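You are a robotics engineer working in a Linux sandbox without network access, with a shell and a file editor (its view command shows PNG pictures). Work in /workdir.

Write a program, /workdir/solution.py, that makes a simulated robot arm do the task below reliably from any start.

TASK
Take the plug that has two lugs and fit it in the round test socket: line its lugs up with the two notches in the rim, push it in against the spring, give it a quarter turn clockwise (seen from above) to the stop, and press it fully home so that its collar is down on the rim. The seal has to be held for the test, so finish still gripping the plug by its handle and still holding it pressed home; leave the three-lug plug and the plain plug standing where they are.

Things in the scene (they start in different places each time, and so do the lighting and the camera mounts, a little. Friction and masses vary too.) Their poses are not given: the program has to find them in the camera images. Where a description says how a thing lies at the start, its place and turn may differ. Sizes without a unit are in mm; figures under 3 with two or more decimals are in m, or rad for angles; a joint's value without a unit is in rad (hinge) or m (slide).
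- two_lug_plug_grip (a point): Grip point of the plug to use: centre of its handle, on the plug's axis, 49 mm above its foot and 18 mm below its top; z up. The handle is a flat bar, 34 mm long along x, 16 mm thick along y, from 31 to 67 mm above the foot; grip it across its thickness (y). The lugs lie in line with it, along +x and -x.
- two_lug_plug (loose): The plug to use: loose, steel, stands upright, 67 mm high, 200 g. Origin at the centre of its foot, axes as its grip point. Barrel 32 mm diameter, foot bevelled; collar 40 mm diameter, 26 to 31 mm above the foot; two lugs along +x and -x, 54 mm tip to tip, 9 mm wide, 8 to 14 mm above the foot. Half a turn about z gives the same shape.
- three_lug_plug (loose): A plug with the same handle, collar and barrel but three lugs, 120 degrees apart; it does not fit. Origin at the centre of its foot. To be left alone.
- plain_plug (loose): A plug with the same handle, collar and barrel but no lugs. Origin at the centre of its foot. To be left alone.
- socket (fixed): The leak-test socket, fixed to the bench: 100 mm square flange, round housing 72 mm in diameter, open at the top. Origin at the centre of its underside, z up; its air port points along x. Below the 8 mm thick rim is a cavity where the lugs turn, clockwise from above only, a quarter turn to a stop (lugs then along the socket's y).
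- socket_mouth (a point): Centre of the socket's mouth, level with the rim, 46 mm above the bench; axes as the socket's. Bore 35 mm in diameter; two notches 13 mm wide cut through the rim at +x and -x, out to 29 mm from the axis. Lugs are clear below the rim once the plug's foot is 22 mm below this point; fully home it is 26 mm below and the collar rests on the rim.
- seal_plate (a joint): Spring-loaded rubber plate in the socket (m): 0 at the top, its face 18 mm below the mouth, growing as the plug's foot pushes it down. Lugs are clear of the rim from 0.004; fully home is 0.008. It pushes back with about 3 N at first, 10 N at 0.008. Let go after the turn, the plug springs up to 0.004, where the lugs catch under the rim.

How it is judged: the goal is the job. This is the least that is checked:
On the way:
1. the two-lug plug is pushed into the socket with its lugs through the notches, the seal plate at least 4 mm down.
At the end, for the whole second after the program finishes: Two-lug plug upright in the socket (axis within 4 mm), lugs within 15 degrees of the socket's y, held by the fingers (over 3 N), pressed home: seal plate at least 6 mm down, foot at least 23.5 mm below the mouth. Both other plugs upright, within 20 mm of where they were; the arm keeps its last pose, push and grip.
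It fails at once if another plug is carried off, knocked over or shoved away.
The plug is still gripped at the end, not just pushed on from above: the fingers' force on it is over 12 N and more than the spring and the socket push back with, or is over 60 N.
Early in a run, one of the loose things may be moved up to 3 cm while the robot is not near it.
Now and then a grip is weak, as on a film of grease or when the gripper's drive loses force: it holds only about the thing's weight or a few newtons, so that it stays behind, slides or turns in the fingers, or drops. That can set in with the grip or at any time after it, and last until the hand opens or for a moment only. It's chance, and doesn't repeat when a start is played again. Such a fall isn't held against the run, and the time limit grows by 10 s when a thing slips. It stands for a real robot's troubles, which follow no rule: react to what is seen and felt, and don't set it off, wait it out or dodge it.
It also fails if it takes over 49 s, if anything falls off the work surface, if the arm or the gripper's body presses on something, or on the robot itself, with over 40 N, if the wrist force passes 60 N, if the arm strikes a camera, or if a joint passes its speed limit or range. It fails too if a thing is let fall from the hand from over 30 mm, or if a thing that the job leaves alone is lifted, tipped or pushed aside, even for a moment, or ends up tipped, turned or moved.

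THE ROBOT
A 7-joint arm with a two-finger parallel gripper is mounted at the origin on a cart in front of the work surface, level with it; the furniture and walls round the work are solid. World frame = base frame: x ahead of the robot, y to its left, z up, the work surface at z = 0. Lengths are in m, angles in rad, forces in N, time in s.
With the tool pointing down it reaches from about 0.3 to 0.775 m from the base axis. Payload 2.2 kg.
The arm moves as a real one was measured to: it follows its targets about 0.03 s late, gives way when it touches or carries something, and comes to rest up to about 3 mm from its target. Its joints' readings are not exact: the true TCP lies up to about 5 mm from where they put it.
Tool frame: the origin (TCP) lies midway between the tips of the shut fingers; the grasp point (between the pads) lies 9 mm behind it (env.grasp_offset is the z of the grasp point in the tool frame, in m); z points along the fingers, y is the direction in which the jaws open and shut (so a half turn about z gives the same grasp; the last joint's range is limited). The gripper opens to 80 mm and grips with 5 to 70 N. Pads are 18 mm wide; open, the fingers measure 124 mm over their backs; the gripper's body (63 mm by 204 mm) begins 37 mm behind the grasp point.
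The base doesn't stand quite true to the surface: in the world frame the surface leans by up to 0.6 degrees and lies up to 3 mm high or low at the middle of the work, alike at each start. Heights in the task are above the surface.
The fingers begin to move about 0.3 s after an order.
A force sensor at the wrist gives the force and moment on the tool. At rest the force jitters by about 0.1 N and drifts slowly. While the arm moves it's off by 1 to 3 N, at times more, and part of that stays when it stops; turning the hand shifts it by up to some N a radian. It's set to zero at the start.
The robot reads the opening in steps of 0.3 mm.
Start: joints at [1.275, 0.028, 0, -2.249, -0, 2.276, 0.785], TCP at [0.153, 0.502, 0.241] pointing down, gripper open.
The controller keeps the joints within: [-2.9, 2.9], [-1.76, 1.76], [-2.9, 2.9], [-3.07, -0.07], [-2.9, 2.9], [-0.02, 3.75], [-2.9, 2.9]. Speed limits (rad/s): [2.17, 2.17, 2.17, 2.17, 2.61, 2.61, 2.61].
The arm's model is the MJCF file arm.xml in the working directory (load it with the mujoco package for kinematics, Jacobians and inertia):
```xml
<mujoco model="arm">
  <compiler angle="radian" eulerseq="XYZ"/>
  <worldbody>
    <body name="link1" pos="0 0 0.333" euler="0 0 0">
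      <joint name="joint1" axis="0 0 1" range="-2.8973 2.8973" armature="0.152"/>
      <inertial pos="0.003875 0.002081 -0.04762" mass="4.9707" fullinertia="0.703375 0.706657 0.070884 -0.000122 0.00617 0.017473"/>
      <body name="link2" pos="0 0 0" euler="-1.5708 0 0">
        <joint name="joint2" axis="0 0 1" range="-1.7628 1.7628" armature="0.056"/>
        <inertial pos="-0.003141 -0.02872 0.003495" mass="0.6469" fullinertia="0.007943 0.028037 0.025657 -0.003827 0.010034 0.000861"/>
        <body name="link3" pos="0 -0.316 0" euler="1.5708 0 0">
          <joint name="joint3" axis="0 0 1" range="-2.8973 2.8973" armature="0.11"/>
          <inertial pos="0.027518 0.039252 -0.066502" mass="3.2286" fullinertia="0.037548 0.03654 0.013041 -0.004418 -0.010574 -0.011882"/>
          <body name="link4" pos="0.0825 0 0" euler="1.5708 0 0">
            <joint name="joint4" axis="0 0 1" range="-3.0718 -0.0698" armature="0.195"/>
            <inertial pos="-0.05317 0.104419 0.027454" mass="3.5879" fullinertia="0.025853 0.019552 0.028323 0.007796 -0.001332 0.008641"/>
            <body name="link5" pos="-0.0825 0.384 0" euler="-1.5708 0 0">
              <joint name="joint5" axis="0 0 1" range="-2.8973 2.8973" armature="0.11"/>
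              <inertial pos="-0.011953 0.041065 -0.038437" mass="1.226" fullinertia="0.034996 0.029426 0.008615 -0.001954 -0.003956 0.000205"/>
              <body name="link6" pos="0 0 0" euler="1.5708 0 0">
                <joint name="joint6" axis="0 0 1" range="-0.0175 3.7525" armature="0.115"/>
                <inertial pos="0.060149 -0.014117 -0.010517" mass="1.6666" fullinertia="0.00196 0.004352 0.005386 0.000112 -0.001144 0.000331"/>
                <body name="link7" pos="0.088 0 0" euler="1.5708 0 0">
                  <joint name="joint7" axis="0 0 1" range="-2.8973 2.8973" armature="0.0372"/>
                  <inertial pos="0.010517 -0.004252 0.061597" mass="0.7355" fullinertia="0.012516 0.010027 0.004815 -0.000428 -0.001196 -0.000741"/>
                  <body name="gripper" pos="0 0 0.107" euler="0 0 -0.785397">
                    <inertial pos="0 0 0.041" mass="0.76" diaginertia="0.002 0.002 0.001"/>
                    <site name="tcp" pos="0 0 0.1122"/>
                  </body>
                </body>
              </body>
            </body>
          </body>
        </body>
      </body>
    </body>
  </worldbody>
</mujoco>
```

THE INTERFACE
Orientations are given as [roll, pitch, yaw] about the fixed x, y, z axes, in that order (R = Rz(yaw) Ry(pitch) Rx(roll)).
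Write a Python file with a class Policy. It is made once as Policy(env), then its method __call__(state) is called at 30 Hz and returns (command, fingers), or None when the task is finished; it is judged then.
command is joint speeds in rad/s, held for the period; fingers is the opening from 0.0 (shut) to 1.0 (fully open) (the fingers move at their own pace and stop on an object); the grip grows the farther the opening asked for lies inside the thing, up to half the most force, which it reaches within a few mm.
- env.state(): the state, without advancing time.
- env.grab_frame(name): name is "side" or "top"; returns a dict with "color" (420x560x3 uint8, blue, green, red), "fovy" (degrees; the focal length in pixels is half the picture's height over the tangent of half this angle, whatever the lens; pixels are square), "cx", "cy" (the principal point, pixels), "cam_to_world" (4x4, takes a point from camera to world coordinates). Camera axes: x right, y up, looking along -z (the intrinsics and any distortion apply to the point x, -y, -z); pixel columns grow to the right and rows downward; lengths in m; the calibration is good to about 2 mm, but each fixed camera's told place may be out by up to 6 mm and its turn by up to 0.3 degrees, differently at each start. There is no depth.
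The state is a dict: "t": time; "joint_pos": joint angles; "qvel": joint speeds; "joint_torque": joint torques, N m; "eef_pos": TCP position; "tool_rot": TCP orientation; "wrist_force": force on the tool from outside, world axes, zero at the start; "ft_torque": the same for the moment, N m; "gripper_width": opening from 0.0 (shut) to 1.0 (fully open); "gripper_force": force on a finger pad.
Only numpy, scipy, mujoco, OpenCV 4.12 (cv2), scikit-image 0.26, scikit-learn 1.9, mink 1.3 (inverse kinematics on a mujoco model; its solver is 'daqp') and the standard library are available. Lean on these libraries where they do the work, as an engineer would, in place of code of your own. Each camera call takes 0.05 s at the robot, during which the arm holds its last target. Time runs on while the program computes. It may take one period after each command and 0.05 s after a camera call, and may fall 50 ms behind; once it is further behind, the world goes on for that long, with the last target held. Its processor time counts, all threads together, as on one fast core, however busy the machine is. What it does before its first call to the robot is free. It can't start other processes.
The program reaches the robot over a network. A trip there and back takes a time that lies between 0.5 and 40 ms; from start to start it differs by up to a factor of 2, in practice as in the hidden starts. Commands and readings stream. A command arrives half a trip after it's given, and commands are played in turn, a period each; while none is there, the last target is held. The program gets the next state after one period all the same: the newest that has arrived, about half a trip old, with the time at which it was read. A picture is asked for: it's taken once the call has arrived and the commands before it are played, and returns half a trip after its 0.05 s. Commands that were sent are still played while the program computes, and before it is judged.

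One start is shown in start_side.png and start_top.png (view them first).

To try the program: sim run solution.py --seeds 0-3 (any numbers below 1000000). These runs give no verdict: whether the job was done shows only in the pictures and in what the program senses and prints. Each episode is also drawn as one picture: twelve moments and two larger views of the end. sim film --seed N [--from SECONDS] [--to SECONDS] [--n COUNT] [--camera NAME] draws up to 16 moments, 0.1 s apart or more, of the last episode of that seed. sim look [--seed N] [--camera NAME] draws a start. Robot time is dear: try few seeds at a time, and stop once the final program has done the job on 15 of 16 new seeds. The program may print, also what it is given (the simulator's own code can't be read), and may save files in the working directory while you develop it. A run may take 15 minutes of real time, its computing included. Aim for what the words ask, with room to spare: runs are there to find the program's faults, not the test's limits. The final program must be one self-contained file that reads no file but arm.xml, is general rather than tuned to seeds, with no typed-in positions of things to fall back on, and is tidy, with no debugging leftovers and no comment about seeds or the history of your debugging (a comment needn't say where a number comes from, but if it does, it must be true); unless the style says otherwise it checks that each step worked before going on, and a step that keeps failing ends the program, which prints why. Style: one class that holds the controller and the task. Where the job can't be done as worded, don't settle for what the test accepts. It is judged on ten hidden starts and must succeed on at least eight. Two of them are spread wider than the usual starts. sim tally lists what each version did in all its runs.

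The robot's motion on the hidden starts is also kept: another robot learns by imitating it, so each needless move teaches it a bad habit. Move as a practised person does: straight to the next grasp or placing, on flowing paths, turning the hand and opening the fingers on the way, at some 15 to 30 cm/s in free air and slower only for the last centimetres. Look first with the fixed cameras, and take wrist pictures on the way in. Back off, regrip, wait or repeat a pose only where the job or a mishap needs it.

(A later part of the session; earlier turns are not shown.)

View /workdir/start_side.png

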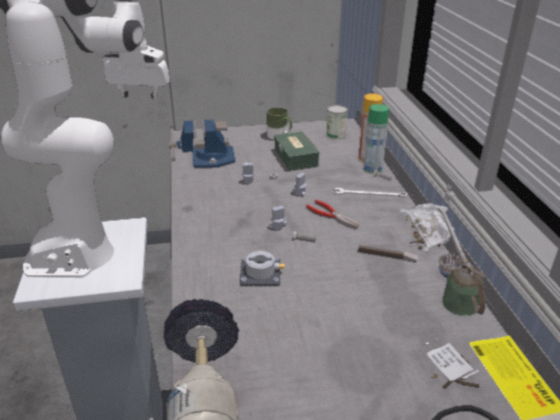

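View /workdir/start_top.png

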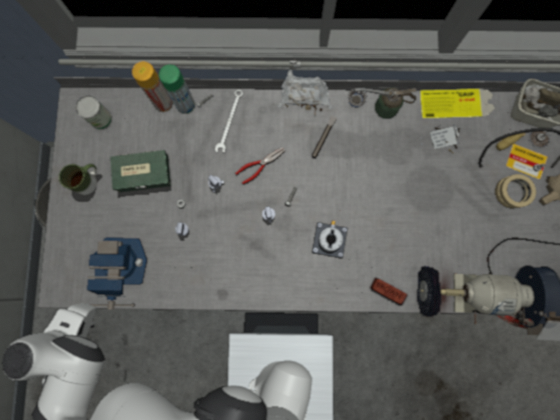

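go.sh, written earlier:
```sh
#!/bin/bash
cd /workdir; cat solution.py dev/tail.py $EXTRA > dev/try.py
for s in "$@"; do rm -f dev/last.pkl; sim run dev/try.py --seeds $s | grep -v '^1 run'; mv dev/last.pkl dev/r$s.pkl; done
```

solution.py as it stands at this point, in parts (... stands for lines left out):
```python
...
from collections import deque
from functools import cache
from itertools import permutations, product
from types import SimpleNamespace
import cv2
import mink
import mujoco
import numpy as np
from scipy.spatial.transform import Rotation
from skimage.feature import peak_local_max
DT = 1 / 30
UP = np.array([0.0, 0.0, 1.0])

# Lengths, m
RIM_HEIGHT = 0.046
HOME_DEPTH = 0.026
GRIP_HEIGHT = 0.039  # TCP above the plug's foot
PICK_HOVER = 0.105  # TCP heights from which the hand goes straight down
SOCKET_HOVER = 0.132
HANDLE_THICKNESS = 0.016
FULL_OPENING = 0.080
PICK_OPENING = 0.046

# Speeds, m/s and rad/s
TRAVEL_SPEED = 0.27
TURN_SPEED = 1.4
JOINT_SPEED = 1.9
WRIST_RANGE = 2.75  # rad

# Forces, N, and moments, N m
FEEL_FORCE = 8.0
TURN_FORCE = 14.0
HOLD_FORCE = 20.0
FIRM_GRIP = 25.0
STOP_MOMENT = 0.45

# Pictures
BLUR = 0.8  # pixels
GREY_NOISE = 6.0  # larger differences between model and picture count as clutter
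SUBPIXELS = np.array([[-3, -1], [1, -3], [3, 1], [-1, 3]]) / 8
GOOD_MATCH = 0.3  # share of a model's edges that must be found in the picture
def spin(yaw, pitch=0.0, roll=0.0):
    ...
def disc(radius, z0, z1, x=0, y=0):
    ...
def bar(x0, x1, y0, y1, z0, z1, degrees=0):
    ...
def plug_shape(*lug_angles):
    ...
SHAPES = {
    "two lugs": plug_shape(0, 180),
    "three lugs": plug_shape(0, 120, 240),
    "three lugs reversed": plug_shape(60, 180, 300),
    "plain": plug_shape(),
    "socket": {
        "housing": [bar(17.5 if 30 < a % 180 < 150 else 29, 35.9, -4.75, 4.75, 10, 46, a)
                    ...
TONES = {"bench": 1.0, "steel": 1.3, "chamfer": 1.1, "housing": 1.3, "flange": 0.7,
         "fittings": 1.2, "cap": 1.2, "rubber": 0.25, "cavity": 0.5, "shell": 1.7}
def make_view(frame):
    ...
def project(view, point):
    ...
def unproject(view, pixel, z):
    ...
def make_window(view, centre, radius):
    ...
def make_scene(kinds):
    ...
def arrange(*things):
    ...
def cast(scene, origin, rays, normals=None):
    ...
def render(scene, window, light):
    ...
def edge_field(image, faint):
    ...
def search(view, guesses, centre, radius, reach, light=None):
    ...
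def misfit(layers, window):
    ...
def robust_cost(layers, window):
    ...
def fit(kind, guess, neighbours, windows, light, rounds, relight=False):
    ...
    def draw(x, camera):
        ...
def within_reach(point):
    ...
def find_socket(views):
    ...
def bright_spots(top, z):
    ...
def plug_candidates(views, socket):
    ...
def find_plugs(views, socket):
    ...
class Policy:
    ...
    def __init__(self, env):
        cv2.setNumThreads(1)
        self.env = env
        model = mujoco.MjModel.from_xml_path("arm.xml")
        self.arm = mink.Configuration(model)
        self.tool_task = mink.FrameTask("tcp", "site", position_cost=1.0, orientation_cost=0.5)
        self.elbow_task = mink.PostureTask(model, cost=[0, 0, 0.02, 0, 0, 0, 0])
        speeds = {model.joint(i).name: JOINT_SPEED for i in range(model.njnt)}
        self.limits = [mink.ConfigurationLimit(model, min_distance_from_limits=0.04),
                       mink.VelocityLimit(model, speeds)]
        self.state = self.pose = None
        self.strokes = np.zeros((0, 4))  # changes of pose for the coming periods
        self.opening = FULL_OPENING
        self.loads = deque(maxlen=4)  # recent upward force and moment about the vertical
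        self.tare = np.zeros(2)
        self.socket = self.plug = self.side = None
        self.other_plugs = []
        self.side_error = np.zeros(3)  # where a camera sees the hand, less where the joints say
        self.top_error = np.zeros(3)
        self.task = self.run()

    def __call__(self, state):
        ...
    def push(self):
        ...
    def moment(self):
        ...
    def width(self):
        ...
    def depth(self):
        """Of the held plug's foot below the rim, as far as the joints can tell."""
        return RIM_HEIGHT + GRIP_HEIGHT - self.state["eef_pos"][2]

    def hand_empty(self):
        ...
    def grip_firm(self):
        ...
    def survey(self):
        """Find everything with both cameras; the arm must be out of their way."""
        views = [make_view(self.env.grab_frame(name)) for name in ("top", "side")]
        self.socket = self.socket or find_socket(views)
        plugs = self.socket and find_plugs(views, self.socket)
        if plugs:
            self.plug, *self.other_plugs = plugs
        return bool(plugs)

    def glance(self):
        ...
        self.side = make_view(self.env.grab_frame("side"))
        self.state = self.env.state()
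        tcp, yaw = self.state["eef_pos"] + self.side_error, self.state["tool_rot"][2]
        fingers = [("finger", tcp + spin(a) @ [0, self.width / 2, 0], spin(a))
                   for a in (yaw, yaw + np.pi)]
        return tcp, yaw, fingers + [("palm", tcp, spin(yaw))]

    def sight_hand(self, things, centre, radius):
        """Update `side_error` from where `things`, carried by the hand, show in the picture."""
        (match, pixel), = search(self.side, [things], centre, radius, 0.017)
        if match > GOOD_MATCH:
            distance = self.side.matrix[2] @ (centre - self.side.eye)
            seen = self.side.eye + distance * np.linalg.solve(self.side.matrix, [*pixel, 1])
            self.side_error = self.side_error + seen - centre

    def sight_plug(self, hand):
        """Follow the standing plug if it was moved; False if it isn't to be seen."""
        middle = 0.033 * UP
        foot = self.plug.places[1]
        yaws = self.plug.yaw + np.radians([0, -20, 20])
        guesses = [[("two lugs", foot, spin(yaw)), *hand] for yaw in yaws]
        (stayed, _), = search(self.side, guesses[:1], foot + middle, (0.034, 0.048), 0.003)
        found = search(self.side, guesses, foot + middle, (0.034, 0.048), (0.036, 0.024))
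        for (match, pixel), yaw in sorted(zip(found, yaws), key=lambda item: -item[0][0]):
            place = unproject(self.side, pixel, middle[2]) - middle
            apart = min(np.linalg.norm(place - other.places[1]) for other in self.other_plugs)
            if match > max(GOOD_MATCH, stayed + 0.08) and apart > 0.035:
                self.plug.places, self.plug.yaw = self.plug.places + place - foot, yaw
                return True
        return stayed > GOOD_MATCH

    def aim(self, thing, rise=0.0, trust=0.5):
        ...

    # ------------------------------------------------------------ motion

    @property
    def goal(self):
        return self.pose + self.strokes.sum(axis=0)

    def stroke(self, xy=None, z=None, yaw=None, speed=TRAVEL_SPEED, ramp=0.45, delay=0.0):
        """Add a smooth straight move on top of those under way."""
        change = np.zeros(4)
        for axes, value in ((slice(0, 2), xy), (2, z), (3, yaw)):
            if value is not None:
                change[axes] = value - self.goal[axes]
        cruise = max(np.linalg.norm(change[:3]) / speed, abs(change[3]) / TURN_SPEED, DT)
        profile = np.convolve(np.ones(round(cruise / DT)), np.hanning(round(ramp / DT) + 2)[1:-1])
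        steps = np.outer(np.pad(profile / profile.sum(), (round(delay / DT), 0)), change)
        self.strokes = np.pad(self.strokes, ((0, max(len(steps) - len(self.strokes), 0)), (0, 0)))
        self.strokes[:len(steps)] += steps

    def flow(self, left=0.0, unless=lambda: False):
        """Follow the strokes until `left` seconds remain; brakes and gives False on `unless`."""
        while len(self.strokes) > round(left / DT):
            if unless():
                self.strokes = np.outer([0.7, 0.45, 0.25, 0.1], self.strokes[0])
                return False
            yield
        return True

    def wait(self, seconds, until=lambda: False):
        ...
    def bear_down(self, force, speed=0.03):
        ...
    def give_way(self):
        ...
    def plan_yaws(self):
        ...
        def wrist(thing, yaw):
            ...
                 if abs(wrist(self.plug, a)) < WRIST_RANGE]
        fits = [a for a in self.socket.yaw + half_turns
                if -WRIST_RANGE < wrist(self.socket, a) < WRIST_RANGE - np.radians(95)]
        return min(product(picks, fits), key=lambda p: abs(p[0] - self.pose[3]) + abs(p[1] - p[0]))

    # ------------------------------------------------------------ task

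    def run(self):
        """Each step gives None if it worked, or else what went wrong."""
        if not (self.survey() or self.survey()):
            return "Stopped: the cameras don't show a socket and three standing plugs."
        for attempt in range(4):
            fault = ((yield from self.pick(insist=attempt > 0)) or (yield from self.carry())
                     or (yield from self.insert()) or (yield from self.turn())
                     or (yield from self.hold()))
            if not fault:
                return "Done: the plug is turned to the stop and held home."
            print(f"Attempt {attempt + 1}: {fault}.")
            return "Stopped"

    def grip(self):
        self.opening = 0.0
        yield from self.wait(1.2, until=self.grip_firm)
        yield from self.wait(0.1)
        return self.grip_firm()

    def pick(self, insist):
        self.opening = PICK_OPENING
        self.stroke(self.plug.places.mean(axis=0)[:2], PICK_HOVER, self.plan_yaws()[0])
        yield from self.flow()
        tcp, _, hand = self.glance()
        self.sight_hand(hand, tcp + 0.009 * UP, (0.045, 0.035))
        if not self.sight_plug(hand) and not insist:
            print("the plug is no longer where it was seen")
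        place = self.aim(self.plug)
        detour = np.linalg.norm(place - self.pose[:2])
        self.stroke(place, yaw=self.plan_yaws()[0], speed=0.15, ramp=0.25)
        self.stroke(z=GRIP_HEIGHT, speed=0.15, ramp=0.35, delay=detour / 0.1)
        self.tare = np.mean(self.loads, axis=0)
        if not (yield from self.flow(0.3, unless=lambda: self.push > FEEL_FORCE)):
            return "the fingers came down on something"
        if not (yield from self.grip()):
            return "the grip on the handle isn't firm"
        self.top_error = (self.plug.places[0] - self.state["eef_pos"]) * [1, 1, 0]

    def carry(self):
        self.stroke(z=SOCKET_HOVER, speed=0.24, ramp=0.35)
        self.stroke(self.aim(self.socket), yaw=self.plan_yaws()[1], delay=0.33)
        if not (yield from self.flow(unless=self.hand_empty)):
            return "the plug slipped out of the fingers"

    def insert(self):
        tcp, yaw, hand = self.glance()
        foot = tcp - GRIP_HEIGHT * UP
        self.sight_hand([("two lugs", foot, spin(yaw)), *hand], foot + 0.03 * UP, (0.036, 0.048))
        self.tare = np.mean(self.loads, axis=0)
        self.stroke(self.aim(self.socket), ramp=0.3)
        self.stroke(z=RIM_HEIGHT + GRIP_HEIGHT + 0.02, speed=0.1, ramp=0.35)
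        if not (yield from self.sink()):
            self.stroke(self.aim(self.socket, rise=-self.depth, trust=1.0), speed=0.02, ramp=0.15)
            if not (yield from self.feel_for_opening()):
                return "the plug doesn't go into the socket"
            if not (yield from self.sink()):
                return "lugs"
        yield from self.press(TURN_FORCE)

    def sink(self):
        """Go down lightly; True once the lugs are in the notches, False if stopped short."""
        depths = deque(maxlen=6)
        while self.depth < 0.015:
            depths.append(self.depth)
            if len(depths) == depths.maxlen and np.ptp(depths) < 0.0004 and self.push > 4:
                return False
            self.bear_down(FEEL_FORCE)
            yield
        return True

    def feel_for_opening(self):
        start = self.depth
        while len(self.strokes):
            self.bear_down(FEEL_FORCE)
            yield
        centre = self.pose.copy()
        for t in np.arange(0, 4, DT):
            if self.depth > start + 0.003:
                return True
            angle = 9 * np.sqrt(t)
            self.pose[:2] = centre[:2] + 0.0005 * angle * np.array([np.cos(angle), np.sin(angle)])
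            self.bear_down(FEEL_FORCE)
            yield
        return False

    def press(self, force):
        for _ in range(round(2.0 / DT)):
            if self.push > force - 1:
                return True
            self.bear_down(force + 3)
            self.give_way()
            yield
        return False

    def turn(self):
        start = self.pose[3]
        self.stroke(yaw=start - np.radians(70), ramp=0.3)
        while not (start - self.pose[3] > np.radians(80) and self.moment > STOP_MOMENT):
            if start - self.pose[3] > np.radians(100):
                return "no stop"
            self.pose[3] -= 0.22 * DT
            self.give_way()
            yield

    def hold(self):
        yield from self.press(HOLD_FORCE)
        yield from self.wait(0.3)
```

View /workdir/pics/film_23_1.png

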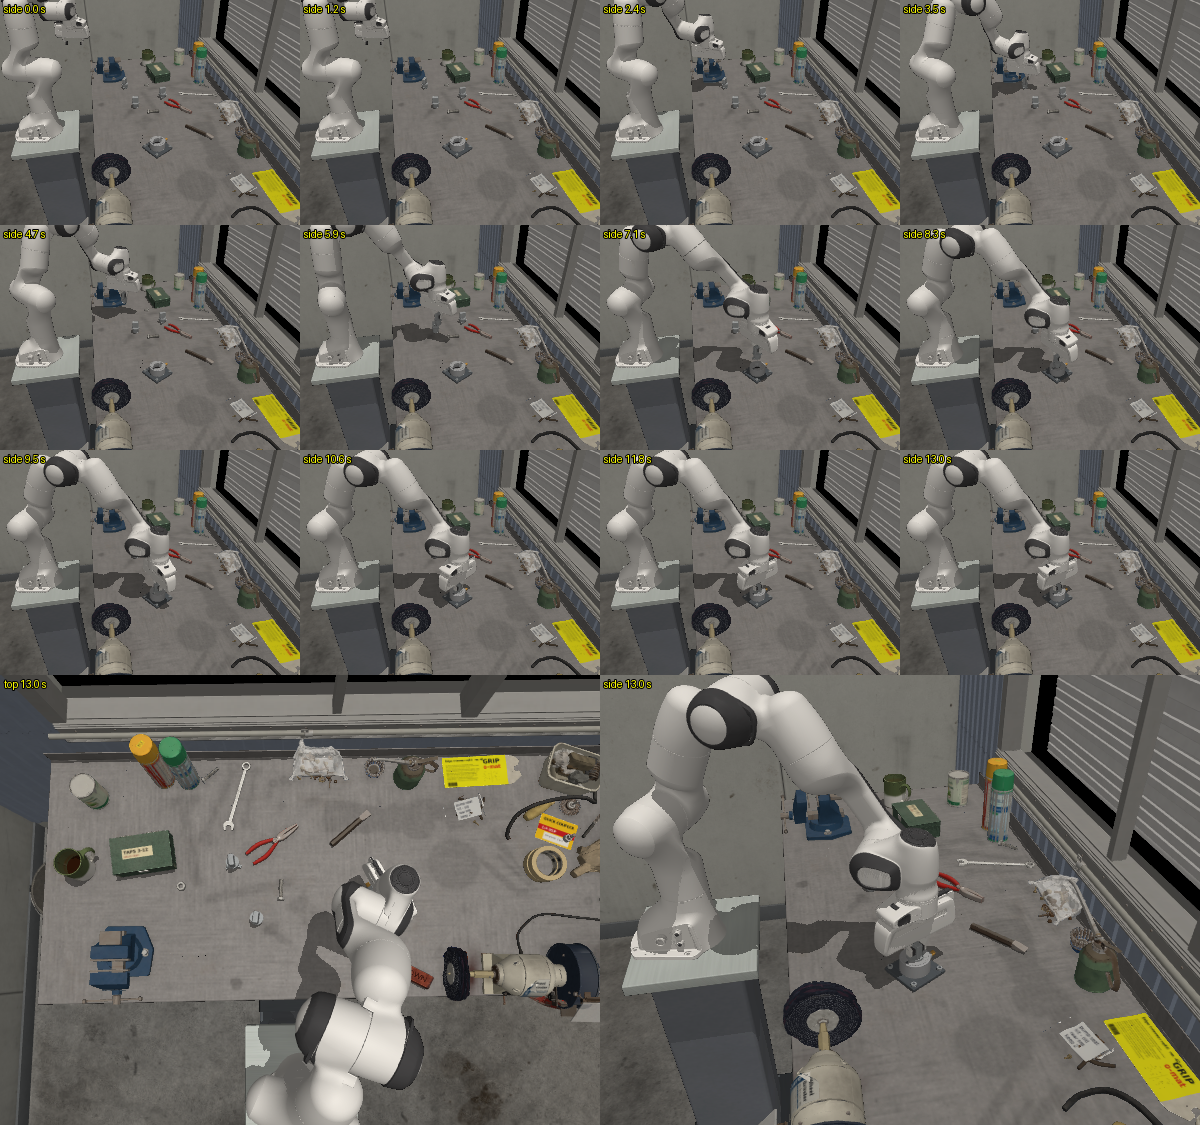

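```bash
cd /workdir/dev; python - <<'E'
s=open('part2.py').read()
def rep(a,b):
    global s
    assert s.count(a)==1,a
    s=s.replace(a,b)
rep('ramp=0.45, delay','ramp=0.75, delay')
rep('''        self.top_error = np.zeros(3)
''','''        self.top_error = np.zeros(3)
        self.sag = 0.0  # how far the plug has slid down in the fingers
''')
rep('return RIM_HEIGHT + GRIP_HEIGHT - self','return RIM_HEIGHT + GRIP_HEIGHT + self.sag - self')
a=s.index('    def sight_hand');b=s.index('    def sight_plug')
s=s[:a]+'''    def sight(self, things, centre, radius, reach):
        """How far `things` show from their expected place, across the side camera's axis."""
        (match, pixel), = search(self.side, [things], centre, radius, reach)
        if match < GOOD_MATCH:
            return np.zeros(3)
        distance = self.side.matrix[2] @ (centre - self.side.eye)
        return self.side.eye + distance * np.linalg.solve(self.side.matrix, [*pixel, 1]) - centre

    def sight_held_plug(self):
        """A small shift of the held plug is calibration; a clear drop means that it has slid."""
        tcp, yaw, hand = self.glance()
        foot = tcp - GRIP_HEIGHT * UP
        shift = self.sight([("two lugs", foot, spin(yaw)), *hand], foot + 0.03 * UP,
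                           (0.036, 0.048), (0.014, 0.02))
        ray = foot - self.side.eye
        drop = ray[2] * (shift[:2] @ ray[:2]) / (ray[:2] @ ray[:2]) - shift[2]
        self.sag = drop if drop > 0.006 else 0.0
        self.side_error = self.side_error + shift + self.sag * UP

'''+s[b:]
rep('def sight_plug','def sight_standing_plug')
s=s[:s.index('    def run(self)')]+'''    def run(self):
        """Each step gives None if it worked, or else what went wrong."""
        lookout = self.pose.copy()
        for attempt in range(1, 5):
            if self.plug is None:
                yield from self.withdraw(lookout)
                if not (self.survey() or self.survey()):
                    return "Stopped: the cameras don't show a socket and three standing plugs."
            fault = ((yield from self.pick(insist=attempt > 2)) or (yield from self.carry())
                     or (yield from self.insert()))
            if not fault:
                fault = yield from self.lock()
                return f"Stopped: {fault}." if fault else "Done: the plug is locked and held home."
            print(f"Attempt {attempt}: {fault}.")
            if self.opening == 0 and not self.hand_empty():
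                yield from self.put_back()
            yield from self.let_go()
        return "Stopped: four attempts failed."

    def pick(self, insist):
        """Go over the plug, line up on a fresh picture and take it by the handle."""
        self.opening = PICK_OPENING
        self.stroke(self.aim(self.plug), PICK_HOVER, self.plan_yaws()[0])
        yield from self.flow()
        tcp, _, hand = self.glance()
        self.side_error = self.side_error + self.sight(hand, tcp + 0.009 * UP, (0.045, 0.035), 0.017)
        if not self.sight_standing_plug(hand) and not insist:
            self.plug = None
            return "the plug is no longer where it was seen"
        place = self.aim(self.plug)
        detour = max(np.linalg.norm(place - self.pose[:2]) - 0.008, 0)
        self.stroke(place, yaw=self.plan_yaws()[0], speed=0.15, ramp=0.35)
        self.stroke(z=GRIP_HEIGHT, speed=0.16, ramp=0.5, delay=detour / 0.12)
        self.tare = np.mean(self.loads, axis=0)
        if not (yield from self.flow(0.25, unless=lambda: self.push > FEEL_FORCE)):
            self.plug = None
            return "the fingers came down on something"
        if not (yield from self.grip()):
            self.opening = PICK_OPENING
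            self.plug = None if self.hand_empty() else self.plug
            return "the grip on the handle isn't firm"
        self.top_error = (self.plug.places[0] - self.state["eef_pos"]) * [1, 1, 0]

    def carry(self):
        start = self.pose[:2].copy()
        self.stroke(z=SOCKET_HOVER, ramp=0.45)
        self.stroke(self.aim(self.socket), yaw=self.plan_yaws()[1], delay=0.27)
        if not (yield from self.flow(unless=self.hand_empty)):
            if np.linalg.norm(self.pose[:2] - start) > 0.05:
                self.plug = None
            return "the plug slipped out of the fingers"

    def insert(self):
        """Bring the foot into the bore and the lugs into the notches."""
        self.sight_held_plug()
        self.tare = np.mean(self.loads, axis=0)
        self.stroke(self.aim(self.socket, self.sag), ramp=0.4)
        self.stroke(z=RIM_HEIGHT + GRIP_HEIGHT + self.sag + 0.026, speed=0.1, ramp=0.5)
        stops = 0
        while not (yield from self.sink()):
            if self.hand_empty():
                self.plug = None
                return "the plug slipped out of the fingers"
            if stops == 0 and self.depth < 0.004:  # on the rim, whose height is now known
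                self.stroke(self.aim(self.socket, self.sag - self.depth, trust=1.0),
                            speed=0.02, ramp=0.2)
            stops += 1
            if stops > 3 or not (yield from self.feel_for_opening()):
                return "the plug doesn't go into the socket"
        if not (yield from self.press(TURN_FORCE)):
            return "the plug doesn't go down on the spring"

    def lock(self):
        """Turn to the stop and press home, renewing the grip if it gives."""
        start = self.pose[3]
        for attempt in range(3):
            if attempt or self.sag or not self.grip_firm():
                print("Renewing the grip in the socket.")
                if not (yield from self.regrip()):
                    continue
            if (yield from self.turn(start)) and (yield from self.press(HOLD_FORCE)):
                yield from self.wait(0.2)
                if self.grip_firm() and self.push > TURN_FORCE:
                    return None
        return "the plug can't be turned to the stop and held there"

    # ------------------------------------------------------------ work by feel

    def grip(self):
        self.opening = 0.0
        yield from self.wait(1.2, until=self.grip_firm)
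        yield from self.wait(0.07)
        return self.grip_firm()

    def sink(self):
        """Go down lightly; True once the lugs are in the notches, False if stopped short."""
        depths = deque(maxlen=6)
        while self.depth < 0.015:
            depths.append(self.depth)
            touching = self.push > FEEL_FORCE / 2
            if self.hand_empty() or touching and len(depths) == 6 and np.ptp(depths) < 0.0004:
                return False
            if touching:
                self.strokes = self.strokes[:0]
            self.bear_down(FEEL_FORCE)
            yield
        return True

    def feel_for_opening(self):
        """Slide on, then circle outwards with a small twist, until the plug drops."""
        start, centre = self.depth, self.goal
        circling = 0.0
        while self.depth < start + 0.003 and circling < 4:
            if not len(self.strokes):
                circling += DT
                angle = 9 * np.sqrt(circling + 0.1) - 9 * np.sqrt(0.1)
                target = centre[:2] + 0.00055 * angle * np.array([np.cos(angle), np.sin(angle)])
                here = self.state["eef_pos"][:2]
                self.pose[:2] = here + np.clip(target - here, -0.003, 0.003)
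                self.pose[3] = centre[3] + min(0.05 * circling, 0.08) * np.sin(7 * circling)
            self.bear_down(FEEL_FORCE - 2)
            yield
        self.strokes = self.strokes[:0]
        self.pose[:2] = self.state["eef_pos"][:2]
        if self.depth < 0.009:
            self.pose[3] = centre[3]
        return self.depth >= start + 0.003

    def press(self, force):
        """Push through the spring; True when the collar is solidly down on the rim."""
        depths = deque(maxlen=3)
        for _ in range(round(2.5 / DT)):
            depths.append(self.depth)
            if self.push > force - 1 and len(depths) == 3 and np.ptp(depths) < 0.0004:
                return self.depth > HOME_DEPTH - 0.007
            self.bear_down(force + 3)
            self.give_way()
            yield
        return False

    def turn(self, start):
        """Turn clockwise, slowly at the end; True if the stop is felt a quarter turn from `start`."""
        self.stroke(yaw=min(start - np.radians(71), self.pose[3]), ramp=0.3)
        while True:
            turned = np.degrees(start - self.pose[3])
            stopped = self.moment > STOP_MOMENT * (1 if turned > 86 else 3)
            if stopped or turned > 103 or not self.grip_firm():
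                self.brake()
                return stopped and turned > 82 and self.grip_firm()
            self.pose[3] -= 0.22 * DT
            self.bear_down(TURN_FORCE, speed=0.01)
            self.give_way()
            yield

    # ------------------------------------------------------------ after a mishap

    def regrip(self):
        """Let the spring lift the plug in the socket, take the handle afresh and press again."""
        self.sag, self.opening = 0.0, 0.036
        self.stroke(z=RIM_HEIGHT + GRIP_HEIGHT - 0.018, speed=0.05, ramp=0.2)
        yield from self.wait(1.0, until=lambda: self.width > 0.032)
        return (yield from self.grip()) and (yield from self.press(TURN_FORCE))

    def put_back(self):
        """Stand the plug where it came from, so that it can be taken squarely."""
        self.stroke(z=SOCKET_HOVER, speed=0.1, ramp=0.4)
        yield from self.flow(0.3)
        self.stroke((self.plug.places[0] - self.top_error)[:2])
        yield from self.flow(0.2)
        self.stroke(z=GRIP_HEIGHT - 0.008, speed=0.07, ramp=0.4)
        yield from self.flow(unless=lambda: self.push > FEEL_FORCE - 2)
        self.plug.yaw = self.pose[3] % np.pi

    def let_go(self):
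        self.opening = PICK_OPENING
        if not self.hand_empty():
            yield from self.wait(1.0, until=lambda: self.width > PICK_OPENING - 0.004)
        self.stroke(z=max(self.goal[2], PICK_HOVER), ramp=0.4)
        yield from self.flow(0.2)

    def withdraw(self, lookout):
        """Get out of the cameras' way."""
        if not np.allclose(self.goal, lookout):
            self.stroke(z=lookout[2])
            self.stroke(lookout[:2], yaw=lookout[3])
            yield from self.flow()
'''
rep('''                self.strokes = np.outer([0.7, 0.45, 0.25, 0.1], self.strokes[0])
''','''                self.brake()
''')
rep('''    def flow(''','''    def brake(self):
        self.strokes = np.outer([0.7, 0.4, 0.15], self.strokes[:1].sum(axis=0))

    def flow(''')
open('part2.py','w').write(s)
E
sed -i 's/^SOCKET_HOVER = 0.132/SOCKET_HOVER = 0.138/; s/^STOP_MOMENT = 0.45/STOP_MOMENT = 0.35/' part1.py
cat part1.py part2.py > ../solution.py; ./go.sh 2 3 5 7 9 10 11 14 | cut -c1-170
```

```text
seed 2: stopped at 0.10 s: the program stopped with an error, or used up its computing time (0.1 s)
  peaks (forces smoothed over 0.04 s; joint_speed as a share of its limit): {'wrist_N': 0.02, 'joint_speed': 0.0}
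  printed:
    Traceback (most recent call last):
      File "/workdir/dev/try.py", line 769, in __call__
        r=super().__call__(st)
      File "/workdir/dev/try.py", line 403, in __call__
        next(self.task)
        ~~~~^^^^^^^^^^^
      File "/workdir/dev/try.py", line 574, in run
        fault = ((yield from self.pick(insist=attempt > 2)) or (yield from self.carry())
                  ^^^^^^^^^^^^^^^^^^^^^^^^^^^^^^^^^^^^^^^^
      File "/workdir/dev/try.py", line 588, in pick
        self.stroke(self.aim(self.plug), PICK_HOVER, self.plan_yaws()[0])
                    ~~~~~~~~^^^^^^^^^^^
      File "/workdir/dev/try.py", line 500, in aim
        sight = thing.places[1] - self.side.eye
                                  ^^^^^^^^^^^^^
    AttributeError: 'NoneType' object has no attribute 'eye'
seed 3: stopped at 0.10 s: the program stopped with an error, or used up its computing time (0.1 s)
  peaks (forces smoothed over 0.04 s; joint_speed as a share of its limit): {'wrist_N': 0.02, 'joint_speed': 0.0}
  printed:
    Traceback (most recent call last):
      File "/workdir/dev/try.py", line 769, in __call__
        r=super().__call__(st)
      File "/workdir/dev/try.py", line 403, in __call__
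        next(self.task)
        ~~~~^^^^^^^^^^^
      File "/workdir/dev/try.py", line 574, in run
        fault = ((yield from self.pick(insist=attempt > 2)) or (yield from self.carry())
                  ^^^^^^^^^^^^^^^^^^^^^^^^^^^^^^^^^^^^^^^^
      File "/workdir/dev/try.py", line 588, in pick
        self.stroke(self.aim(self.plug), PICK_HOVER, self.plan_yaws()[0])
                    ~~~~~~~~^^^^^^^^^^^
      File "/workdir/dev/try.py", line 500, in aim
        sight = thing.places[1] - self.side.eye
                                  ^^^^^^^^^^^^^
    AttributeError: 'NoneType' object has no attribute 'eye'
seed 5: stopped at 0.10 s: the program stopped with an error, or used up its computing time (0.1 s)
  peaks (forces smoothed over 0.04 s; joint_speed as a share of its limit): {'wrist_N': 0.02, 'joint_speed': 0.0}
  printed:
    Traceback (most recent call last):
      File "/workdir/dev/try.py", line 769, in __call__
        r=super().__call__(st)
      File "/workdir/dev/try.py", line 403, in __call__
        next(self.task)
        ~~~~^^^^^^^^^^^
      File "/workdir/dev/try.py", line 574, in run
        fault = ((yield from self.pick(insist=attempt > 2)) or (yield from self.carry())
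                  ^^^^^^^^^^^^^^^^^^^^^^^^^^^^^^^^^^^^^^^^
      File "/workdir/dev/try.py", line 588, in pick
        self.stroke(self.aim(self.plug), PICK_HOVER, self.plan_yaws()[0])
                    ~~~~~~~~^^^^^^^^^^^
      File "/workdir/dev/try.py", line 500, in aim
        sight = thing.places[1] - self.side.eye
                                  ^^^^^^^^^^^^^
    AttributeError: 'NoneType' object has no attribute 'eye'
seed 7: stopped at 0.10 s: the program stopped with an error, or used up its computing time (0.1 s)
  peaks (forces smoothed over 0.04 s; joint_speed as a share of its limit): {'wrist_N': 0.02, 'joint_speed': 0.0}
  printed:
    Traceback (most recent call last):
      File "/workdir/dev/try.py", line 769, in __call__
        r=super().__call__(st)
      File "/workdir/dev/try.py", line 403, in __call__
        next(self.task)
        ~~~~^^^^^^^^^^^
      File "/workdir/dev/try.py", line 574, in run
        fault = ((yield from self.pick(insist=attempt > 2)) or (yield from self.carry())
                  ^^^^^^^^^^^^^^^^^^^^^^^^^^^^^^^^^^^^^^^^
      File "/workdir/dev/try.py", line 588, in pick
        self.stroke(self.aim(self.plug), PICK_HOVER, self.plan_yaws()[0])
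                    ~~~~~~~~^^^^^^^^^^^
      File "/workdir/dev/try.py", line 500, in aim
        sight = thing.places[1] - self.side.eye
                                  ^^^^^^^^^^^^^
    AttributeError: 'NoneType' object has no attribute 'eye'
seed 9: stopped at 0.10 s: the program stopped with an error, or used up its computing time (0.1 s)
  peaks (forces smoothed over 0.04 s; joint_speed as a share of its limit): {'wrist_N': 0.02, 'joint_speed': 0.0}
  printed:
    Traceback (most recent call last):
      File "/workdir/dev/try.py", line 769, in __call__
        r=super().__call__(st)
      File "/workdir/dev/try.py", line 403, in __call__
        next(self.task)
        ~~~~^^^^^^^^^^^
      File "/workdir/dev/try.py", line 574, in run
        fault = ((yield from self.pick(insist=attempt > 2)) or (yield from self.carry())
                  ^^^^^^^^^^^^^^^^^^^^^^^^^^^^^^^^^^^^^^^^
      File "/workdir/dev/try.py", line 588, in pick
        self.stroke(self.aim(self.plug), PICK_HOVER, self.plan_yaws()[0])
                    ~~~~~~~~^^^^^^^^^^^
      File "/workdir/dev/try.py", line 500, in aim
        sight = thing.places[1] - self.side.eye
                                  ^^^^^^^^^^^^^
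    AttributeError: 'NoneType' object has no attribute 'eye'
seed 10: stopped at 0.10 s: the program stopped with an error, or used up its computing time (0.1 s)
  peaks (forces smoothed over 0.04 s; joint_speed as a share of its limit): {'wrist_N': 0.02, 'joint_speed': 0.0}
  printed:
    Traceback (most recent call last):
      File "/workdir/dev/try.py", line 769, in __call__
        r=super().__call__(st)
      File "/workdir/dev/try.py", line 403, in __call__
        next(self.task)
        ~~~~^^^^^^^^^^^
      File "/workdir/dev/try.py", line 574, in run
        fault = ((yield from self.pick(insist=attempt > 2)) or (yield from self.carry())
                  ^^^^^^^^^^^^^^^^^^^^^^^^^^^^^^^^^^^^^^^^
      File "/workdir/dev/try.py", line 588, in pick
        self.stroke(self.aim(self.plug), PICK_HOVER, self.plan_yaws()[0])
                    ~~~~~~~~^^^^^^^^^^^
      File "/workdir/dev/try.py", line 500, in aim
        sight = thing.places[1] - self.side.eye
                                  ^^^^^^^^^^^^^
    AttributeError: 'NoneType' object has no attribute 'eye'
seed 11: stopped at 0.10 s: the program stopped with an error, or used up its computing time (0.1 s)
  peaks (forces smoothed over 0.04 s; joint_speed as a share of its limit): {'wrist_N': 0.02, 'joint_speed': 0.0}
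  printed:
    Traceback (most recent call last):
      File "/workdir/dev/try.py", line 769, in __call__
        r=super().__call__(st)
      File "/workdir/dev/try.py", line 403, in __call__
        next(self.task)
        ~~~~^^^^^^^^^^^
      File "/workdir/dev/try.py", line 574, in run
        fault = ((yield from self.pick(insist=attempt > 2)) or (yield from self.carry())
                  ^^^^^^^^^^^^^^^^^^^^^^^^^^^^^^^^^^^^^^^^
      File "/workdir/dev/try.py", line 588, in pick
        self.stroke(self.aim(self.plug), PICK_HOVER, self.plan_yaws()[0])
                    ~~~~~~~~^^^^^^^^^^^
      File "/workdir/dev/try.py", line 500, in aim
        sight = thing.places[1] - self.side.eye
                                  ^^^^^^^^^^^^^
    AttributeError: 'NoneType' object has no attribute 'eye'
seed 14: stopped at 0.10 s: the program stopped with an error, or used up its computing time (0.1 s)
  peaks (forces smoothed over 0.04 s; joint_speed as a share of its limit): {'wrist_N': 0.02, 'joint_speed': 0.0}
  printed:
    Traceback (most recent call last):
      File "/workdir/dev/try.py", line 769, in __call__
        r=super().__call__(st)
      File "/workdir/dev/try.py", line 403, in __call__
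        next(self.task)
        ~~~~^^^^^^^^^^^
      File "/workdir/dev/try.py", line 574, in run
        fault = ((yield from self.pick(insist=attempt > 2)) or (yield from self.carry())
                  ^^^^^^^^^^^^^^^^^^^^^^^^^^^^^^^^^^^^^^^^
      File "/workdir/dev/try.py", line 588, in pick
        self.stroke(self.aim(self.plug), PICK_HOVER, self.plan_yaws()[0])
                    ~~~~~~~~^^^^^^^^^^^
      File "/workdir/dev/try.py", line 500, in aim
        sight = thing.places[1] - self.side.eye
                                  ^^^^^^^^^^^^^
    AttributeError: 'NoneType' object has no attribute 'eye'
mv: cannot stat 'dev/last.pkl': No such file or directory
mv: cannot stat 'dev/last.pkl': No such file or directory
mv: cannot stat 'dev/last.pkl': No such file or directory
mv: cannot stat 'dev/last.pkl': No such file or directory
mv: cannot stat 'dev/last.pkl': No such file or directory
mv: cannot stat 'dev/last.pkl': No such file or directory
mv: cannot stat 'dev/last.pkl': No such file or directory
mv: cannot stat 'dev/last.pkl': No such file or directory
```

```bash
cd /workdir/dev; sed -i 's/^        self.socket = self.socket or find_socket(views)/        self.side = views[1]\n&/' part2.py; sed -i 's|dev/r$s.pkl; done|dev/r$s.pkl \|\| exit; done|' go.sh
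cat part1.py part2.py > ../solution.py; ./go.sh 2 3 5 7 9 10 11 14 | cut -c1-170
```

```text
seed 2: ran (13.82 s, 1.35 s of it while the program computed)
  peaks (forces smoothed over 0.04 s; joint_speed as a share of its limit): {'wrist_N': 18.96, 'joint_speed': 0.62}
  printed:
    0.00 pick [152.9 501.3 240.5] yaw 73.0 depth -155.5 push 0.0 M -0.00 w 79.9 g 0
       search finger [(0.26, [-3.1, 5.2])]
       search two lugs [(0.02, [1.4, -1.4])]
       search two lugs [(0.32, [4.7, -2.1]), (0.34, [4.2, -2.9]), (0.35, [4.6, -1.3])]
    4.70 pick/grip [561.9 245.9  49.6] yaw 176.9 depth 35.4 push -0.1 M -0.00 w 46.1 g 0
    5.43 carry [563.8 246.8  38.8] yaw 176.9 depth 46.2 push 0.4 M -0.01 w 15.9 g 35
       search two lugs [(0.55, [-0.4, -2.3])]
    7.90 insert/sink [ 573.9 -155.7  137. ] yaw 151.8 depth -52.0 push -0.1 M 0.00 w 15.9 g 35
    9.18 insert/feel_for_opening [ 573.9 -160.2   85.5] yaw 151.8 depth -0.5 push 5.1 M 0.02 w 15.9 g 35
    9.48 insert/sink [ 572.5 -162.9   82.3] yaw 151.7 depth 2.7 push -0.2 M -0.01 w 15.9 g 35
    9.98 insert/press [ 572.3 -163.2   69.7] yaw 151.8 depth 15.3 push 0.3 M -0.01 w 15.9 g 35
    10.58 lock/turn [ 572.5 -163.3   59.9] yaw 151.8 depth 25.1 push 14.1 M -0.01 w 15.9 g 35
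    12.12 lock/press [ 571.8 -165.    60.1] yaw 61.9 depth 24.9 push 13.8 M 0.36 w 15.6 g 35
    12.32 lock [ 571.6 -164.9   59.9] yaw 61.7 depth 25.1 push 19.3 M 0.31 w 15.6 g 35
    Done: the plug is locked and held home.
    12.52  [ 571.6 -164.9   59.9] yaw 61.7 depth 25.1 push 19.3 M 0.31 w 15.6 g 35
    aims side/top [ 572.8 -162.2] [ 574.1 -157.3] syaw 331.8
seed 2 drawn, picture: /workdir/pics/film_32_2.png
seed 3: ran (13.93 s, 0.97 s of it while the program computed)
  peaks (forces smoothed over 0.04 s; joint_speed as a share of its limit): {'wrist_N': 19.04, 'joint_speed': 0.62}
  printed:
    0.00 pick [152.9 501.3 240.5] yaw 73.0 depth -155.5 push 0.0 M -0.00 w 79.9 g 0
       search finger [(0.47, [1.2, 1.9])]
       search two lugs [(-0.02, [1.3, 1.4])]
       search two lugs [(0.61, [7.1, 0.9]), (0.48, [6.9, 0.3]), (0.58, [7.2, 0.8])]
    4.75 pick/grip [676.2 196.4  49.6] yaw 67.8 depth 35.4 push -1.1 M 0.00 w 46.1 g 0
    5.48 carry [678.5 197.   38.6] yaw 67.8 depth 46.4 push 0.4 M -0.00 w 15.9 g 35
       search two lugs [(0.56, [1.6, -1.9])]
    8.25 insert/sink [ 382.8 -188.5  136.6] yaw 5.1 depth -51.6 push -0.1 M 0.01 w 15.9 g 35
    10.20 insert/press [ 378.1 -189.7   69.4] yaw 5.2 depth 15.6 push 1.0 M 0.00 w 15.9 g 35
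    10.73 lock/turn [ 378.2 -189.7   58.7] yaw 5.2 depth 26.3 push 15.5 M 0.02 w 15.6 g 35
    12.30 lock/press [ 382.4 -186.1   58.7] yaw -85.2 depth 26.3 push 17.6 M 0.38 w 15.9 g 35
    12.43 lock [ 382.3 -186.1   58.7] yaw -85.4 depth 26.3 push 19.9 M 0.35 w 15.9 g 35
    Done: the plug is locked and held home.
    12.63  [ 382.3 -186.1   58.7] yaw -85.4 depth 26.3 push 20.0 M 0.35 w 15.9 g 35
    aims side/top [ 378.  -190.5] [ 378.  -191.4] syaw 5.1
seed 3 drawn, picture: /workdir/pics/film_33_3.png
seed 5: ran (13.31 s, 0.88 s of it while the program computed)
  peaks (forces smoothed over 0.04 s; joint_speed as a share of its limit): {'wrist_N': 19.11, 'joint_speed': 0.62}
  printed:
    0.00 pick [152.9 501.3 240.5] yaw 73.0 depth -155.5 push 0.0 M 0.00 w 79.9 g 0
       search finger [(0.65, [-2.7, -1.2])]
       search two lugs [(0.37, [0.1, 0.4])]
       search two lugs [(0.36, [0.1, 0.7]), (0.31, [0.3, 0.7]), (0.24, [0.2, 0.7])]
    3.99 pick/grip [498.5 234.9  49.7] yaw 49.4 depth 35.3 push -0.7 M -0.01 w 46.1 g 0
    4.72 carry [500.2 235.7  38.5] yaw 49.4 depth 46.5 push -0.6 M -0.01 w 15.9 g 35
       search two lugs [(0.39, [1.9, -0.8])]
    7.59 insert/sink [ 620.9 -261.5  136.7] yaw -14.5 depth -51.7 push -0.2 M 0.00 w 15.9 g 35
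    9.38 insert/press [ 615.6 -261.4   69.5] yaw -14.6 depth 15.5 push 0.1 M 0.00 w 15.9 g 35
    9.94 lock/turn [ 615.8 -261.4   60.5] yaw -14.6 depth 24.5 push 13.2 M -0.01 w 15.9 g 35
    11.57 lock/press [ 617.2 -262.5   60.5] yaw -105.6 depth 24.5 push 14.6 M 0.36 w 15.9 g 35
    11.81 lock [ 616.9 -262.4   60.3] yaw -105.9 depth 24.7 push 19.6 M 0.34 w 15.9 g 35
    Done: the plug is locked and held home.
    12.01  [ 617.  -262.4   60.4] yaw -105.9 depth 24.6 push 19.6 M 0.34 w 15.9 g 35
    aims side/top [ 615.5 -264. ] [ 617.1 -258.9] syaw 345.5
seed 5 drawn, picture: /workdir/pics/film_34_5.png
seed 7: ran (12.3 s, 0.87 s of it while the program computed)
  peaks (forces smoothed over 0.04 s; joint_speed as a share of its limit): {'wrist_N': 19.53, 'joint_speed': 0.61}
  printed:
    0.00 pick [152.9 501.3 240.5] yaw 73.0 depth -155.5 push 0.0 M 0.01 w 79.9 g 0
       search finger [(0.72, [-2.7, -0.4])]
       search two lugs [(0.38, [0.2, -0.1])]
       search two lugs [(0.38, [0.2, -0.1]), (0.29, [0.6, 0.6]), (0.36, [0.1, -0.4])]
    4.38 pick/grip [522.1  99.6  49.7] yaw 27.4 depth 35.3 push -0.9 M -0.01 w 46.1 g 0
    5.12 carry [524.1 100.   38.6] yaw 27.4 depth 46.4 push 0.3 M -0.01 w 15.9 g 35
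       search two lugs [(0.78, [-0.2, -0.3])]
    6.65 insert/sink [539.4 -27.8 137.1] yaw -18.4 depth -52.1 push 0.1 M 0.00 w 15.9 g 35
    8.40 insert/press [539.2 -28.6  69.6] yaw -18.4 depth 15.4 push -0.5 M 0.00 w 15.9 g 35
    9.03 lock/turn [539.4 -28.6  58.8] yaw -18.4 depth 26.2 push 13.6 M -0.01 w 15.9 g 35
    10.60 lock/press [538.8 -29.8  58.9] yaw -108.7 depth 26.1 push 14.3 M 0.37 w 15.9 g 35
    10.80 lock [538.5 -29.8  58.7] yaw -108.9 depth 26.3 push 19.0 M 0.36 w 15.9 g 35
    Done: the plug is locked and held home.
    11.00  [538.6 -29.7  58.7] yaw -108.9 depth 26.3 push 19.0 M 0.36 w 15.9 g 35
    aims side/top [539.5 -30.2] [540.2 -26.8] syaw 341.6
seed 7 drawn, picture: /workdir/pics/film_35_7.png
seed 9: ran (13.79 s, 0.86 s of it while the program computed)
  peaks (forces smoothed over 0.04 s; joint_speed as a share of its limit): {'wrist_N': 18.1, 'joint_speed': 0.62}
  printed:
    0.00 pick [152.8 501.3 240.6] yaw 73.0 depth -155.6 push 0.0 M -0.00 w 79.9 g 0
       search finger [(0.66, [-3.1, -1.1])]
       search two lugs [(0.04, [1.4, 1.3])]
       search two lugs [(0.44, [5.1, -0.3]), (0.38, [5.1, -0.9]), (0.45, [5.3, -0.9])]
    3.77 pick/grip [499.1 422.8  49.5] yaw 26.6 depth 35.5 push -1.8 M -0.00 w 46.1 g 0
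    4.51 carry [501.1 423.9  38.5] yaw 26.5 depth 46.5 push 0.1 M -0.01 w 15.9 g 34
       search two lugs [(0.53, [3.7, 0.8])]
    7.94 insert/sink [ 490.2 -239.6  136.9] yaw 19.1 depth -51.9 push 0.2 M 0.01 w 15.9 g 34
    9.89 insert/press [ 482.4 -238.3   69.9] yaw 19.1 depth 15.1 push 1.0 M 0.07 w 15.9 g 34
    10.43 lock/turn [ 482.5 -238.5   59.9] yaw 19.1 depth 25.1 push 14.8 M 0.04 w 15.9 g 34
    12.16 lock/press [ 486.  -236.6   59.8] yaw -73.3 depth 25.2 push 14.7 M 0.44 w 15.9 g 35
    12.29 lock [ 486.  -236.7   59.8] yaw -73.4 depth 25.2 push 19.6 M 0.40 w 15.9 g 35
    Done: the plug is locked and held home.
    12.49  [ 486.  -236.7   59.7] yaw -73.4 depth 25.3 push 19.8 M 0.41 w 15.9 g 35
    aims side/top [ 482.1 -236.8] [ 482.2 -236.3] syaw 19.2
seed 9 drawn, picture: /workdir/pics/film_36_9.png
seed 10: ran (13.67 s, 1.5 s of it while the program computed)
  peaks (forces smoothed over 0.04 s; joint_speed as a share of its limit): {'wrist_N': 19.44, 'joint_speed': 0.62}
  printed:
    0.00 pick [152.9 501.3 240.5] yaw 73.0 depth -155.5 push 0.0 M 0.00 w 79.9 g 0
       search finger [(0.73, [-1.6, -2.3])]
       search two lugs [(0.34, [0.2, -0.1])]
       search two lugs [(0.34, [0.2, -0.1]), (0.31, [1.3, 2.2]), (0.22, [-0.1, -0.1])]
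    4.75 pick/grip [480.7 157.9  49.9] yaw 102.1 depth 35.1 push -0.9 M -0.01 w 46.1 g 0
    5.48 carry [482.4 158.4  38.6] yaw 102.1 depth 46.4 push -0.7 M -0.01 w 15.9 g 35
       search two lugs [(0.47, [0.6, -0.3])]
    8.08 insert/sink [ 546.5 -282.7  137.3] yaw 155.1 depth -52.3 push 0.0 M 0.00 w 15.9 g 35
    9.97 insert/press [ 543.7 -283.4   69.3] yaw 155.0 depth 15.7 push 0.4 M -0.00 w 15.9 g 35
    10.50 lock/turn [ 543.8 -283.5   60.3] yaw 155.0 depth 24.7 push 13.7 M 0.01 w 15.9 g 35
    11.97 lock/press [ 546.1 -284.3   60.3] yaw 66.1 depth 24.7 push 15.7 M 0.37 w 15.6 g 35
    12.17 lock [ 546.  -284.3   60.2] yaw 65.8 depth 24.8 push 20.0 M 0.35 w 15.6 g 35
    Done: the plug is locked and held home.
    12.37  [ 546.  -284.2   60.2] yaw 65.8 depth 24.8 push 19.9 M 0.35 w 15.6 g 35
    aims side/top [ 544.  -284.4] [ 545.1 -280.6] syaw 335.1
seed 10 drawn, picture: /workdir/pics/film_37_10.png
seed 11: ran (16.42 s, 0.89 s of it while the program computed)
  peaks (forces smoothed over 0.04 s; joint_speed as a share of its limit): {'wrist_N': 17.95, 'joint_speed': 0.62}
  printed:
    0.00 pick [152.9 501.3 240.5] yaw 73.0 depth -155.5 push 0.0 M -0.00 w 79.9 g 0
       search finger [(0.0, [-6.4, -6.4])]
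       search two lugs [(0.41, [-0.1, -0.4])]
       search two lugs [(0.42, [-0.1, -0.6]), (0.39, [0.1, -1.6]), (0.39, [-0.1, -0.2])]
    4.28 pick/grip [599.6 267.7  49.1] yaw -13.3 depth 35.9 push -2.9 M 0.01 w 46.1 g 0
    5.01 carry [601.3 268.4  38.7] yaw -13.3 depth 46.3 push -0.6 M 0.01 w 15.9 g 35
       search two lugs [(0.26, [1.3, -1.4])]
    7.91 insert/sink [ 382.7 -205.1  136.7] yaw -31.8 depth -51.7 push -0.2 M 0.01 w 15.9 g 35
    9.22 insert/feel_for_opening [ 382.8 -205.3   85. ] yaw -31.8 depth -0.0 push 4.8 M -0.01 w 15.9 g 23
    9.69 insert/sink [ 383.2 -204.    81.9] yaw -31.3 depth 3.1 push 6.2 M 0.00 w 15.9 g 35
    9.86 insert/feel_for_opening [ 383.5 -204.1   81.9] yaw -31.8 depth 3.1 push 7.7 M 0.01 w 15.9 g 35
    11.96 insert/sink [ 379.  -208.5   78.4] yaw -27.5 depth 6.6 push 0.2 M 0.03 w 15.9 g 35
    12.36 insert/press [ 378.5 -208.2   69.2] yaw -31.8 depth 15.8 push 0.5 M 0.00 w 15.9 g 35
    12.96 lock/turn [ 378.9 -208.4   56.2] yaw -31.8 depth 28.8 push 16.1 M -0.00 w 15.9 g 35
    14.79 lock/press [ 382.6 -208.3   56.3] yaw -125.4 depth 28.7 push 17.0 M 0.45 w 15.9 g 35
    14.93 lock [ 382.6 -208.3   56.2] yaw -125.5 depth 28.8 push 19.6 M 0.50 w 15.9 g 35
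    Done: the plug is locked and held home.
    15.12  [ 382.6 -208.3   56.2] yaw -125.5 depth 28.8 push 19.4 M 0.50 w 15.9 g 35
    aims side/top [ 382.7 -203.8] [ 382.4 -206.7] syaw 328.3
seed 11 drawn, picture: /workdir/pics/film_38_11.png
seed 14: ran (12.3 s, 0.87 s of it while the program computed)
  peaks (forces smoothed over 0.04 s; joint_speed as a share of its limit): {'wrist_N': 17.83, 'joint_speed': 0.61}
  printed:
    0.00 pick [152.9 501.3 240.5] yaw 73.0 depth -155.5 push 0.0 M -0.01 w 79.9 g 0
       search finger [(0.74, [-2.1, 1.3])]
       search two lugs [(0.54, [-0.2, -0.2])]
       search two lugs [(0.55, [-0.3, -0.3]), (0.45, [0.1, 0.2]), (0.45, [-0.1, -0.1])]
    4.08 pick/grip [460.5 160.2  50.1] yaw 41.2 depth 34.9 push -1.3 M -0.01 w 46.1 g 0
    4.82 carry [462.5 160.9  38.5] yaw 41.2 depth 46.5 push 0.1 M -0.00 w 15.9 g 34
       search two lugs [(0.51, [0.2, 0.1])]
    6.82 insert/sink [ 489.8 -117.7  136.9] yaw 25.6 depth -51.9 push -0.1 M 0.00 w 15.9 g 34
    8.67 insert/press [ 488.8 -117.5   69.6] yaw 25.6 depth 15.4 push 0.3 M -0.00 w 15.9 g 34
    9.20 lock/turn [ 489.1 -117.4   59.3] yaw 25.6 depth 25.7 push 15.1 M -0.01 w 15.9 g 34
    10.63 lock/press [ 490.  -121.4   59.4] yaw -63.0 depth 25.6 push 14.7 M 0.37 w 15.9 g 35
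    10.80 lock [ 489.8 -121.6   59.3] yaw -63.3 depth 25.7 push 19.0 M 0.30 w 15.9 g 35
    Done: the plug is locked and held home.
    11.00  [ 489.8 -121.6   59.2] yaw -63.3 depth 25.8 push 19.0 M 0.31 w 15.9 g 35
    aims side/top [ 489.2 -118.8] [ 489.6 -116.3] syaw 25.6
seed 14 drawn, picture: /workdir/pics/film_39_14.png
```

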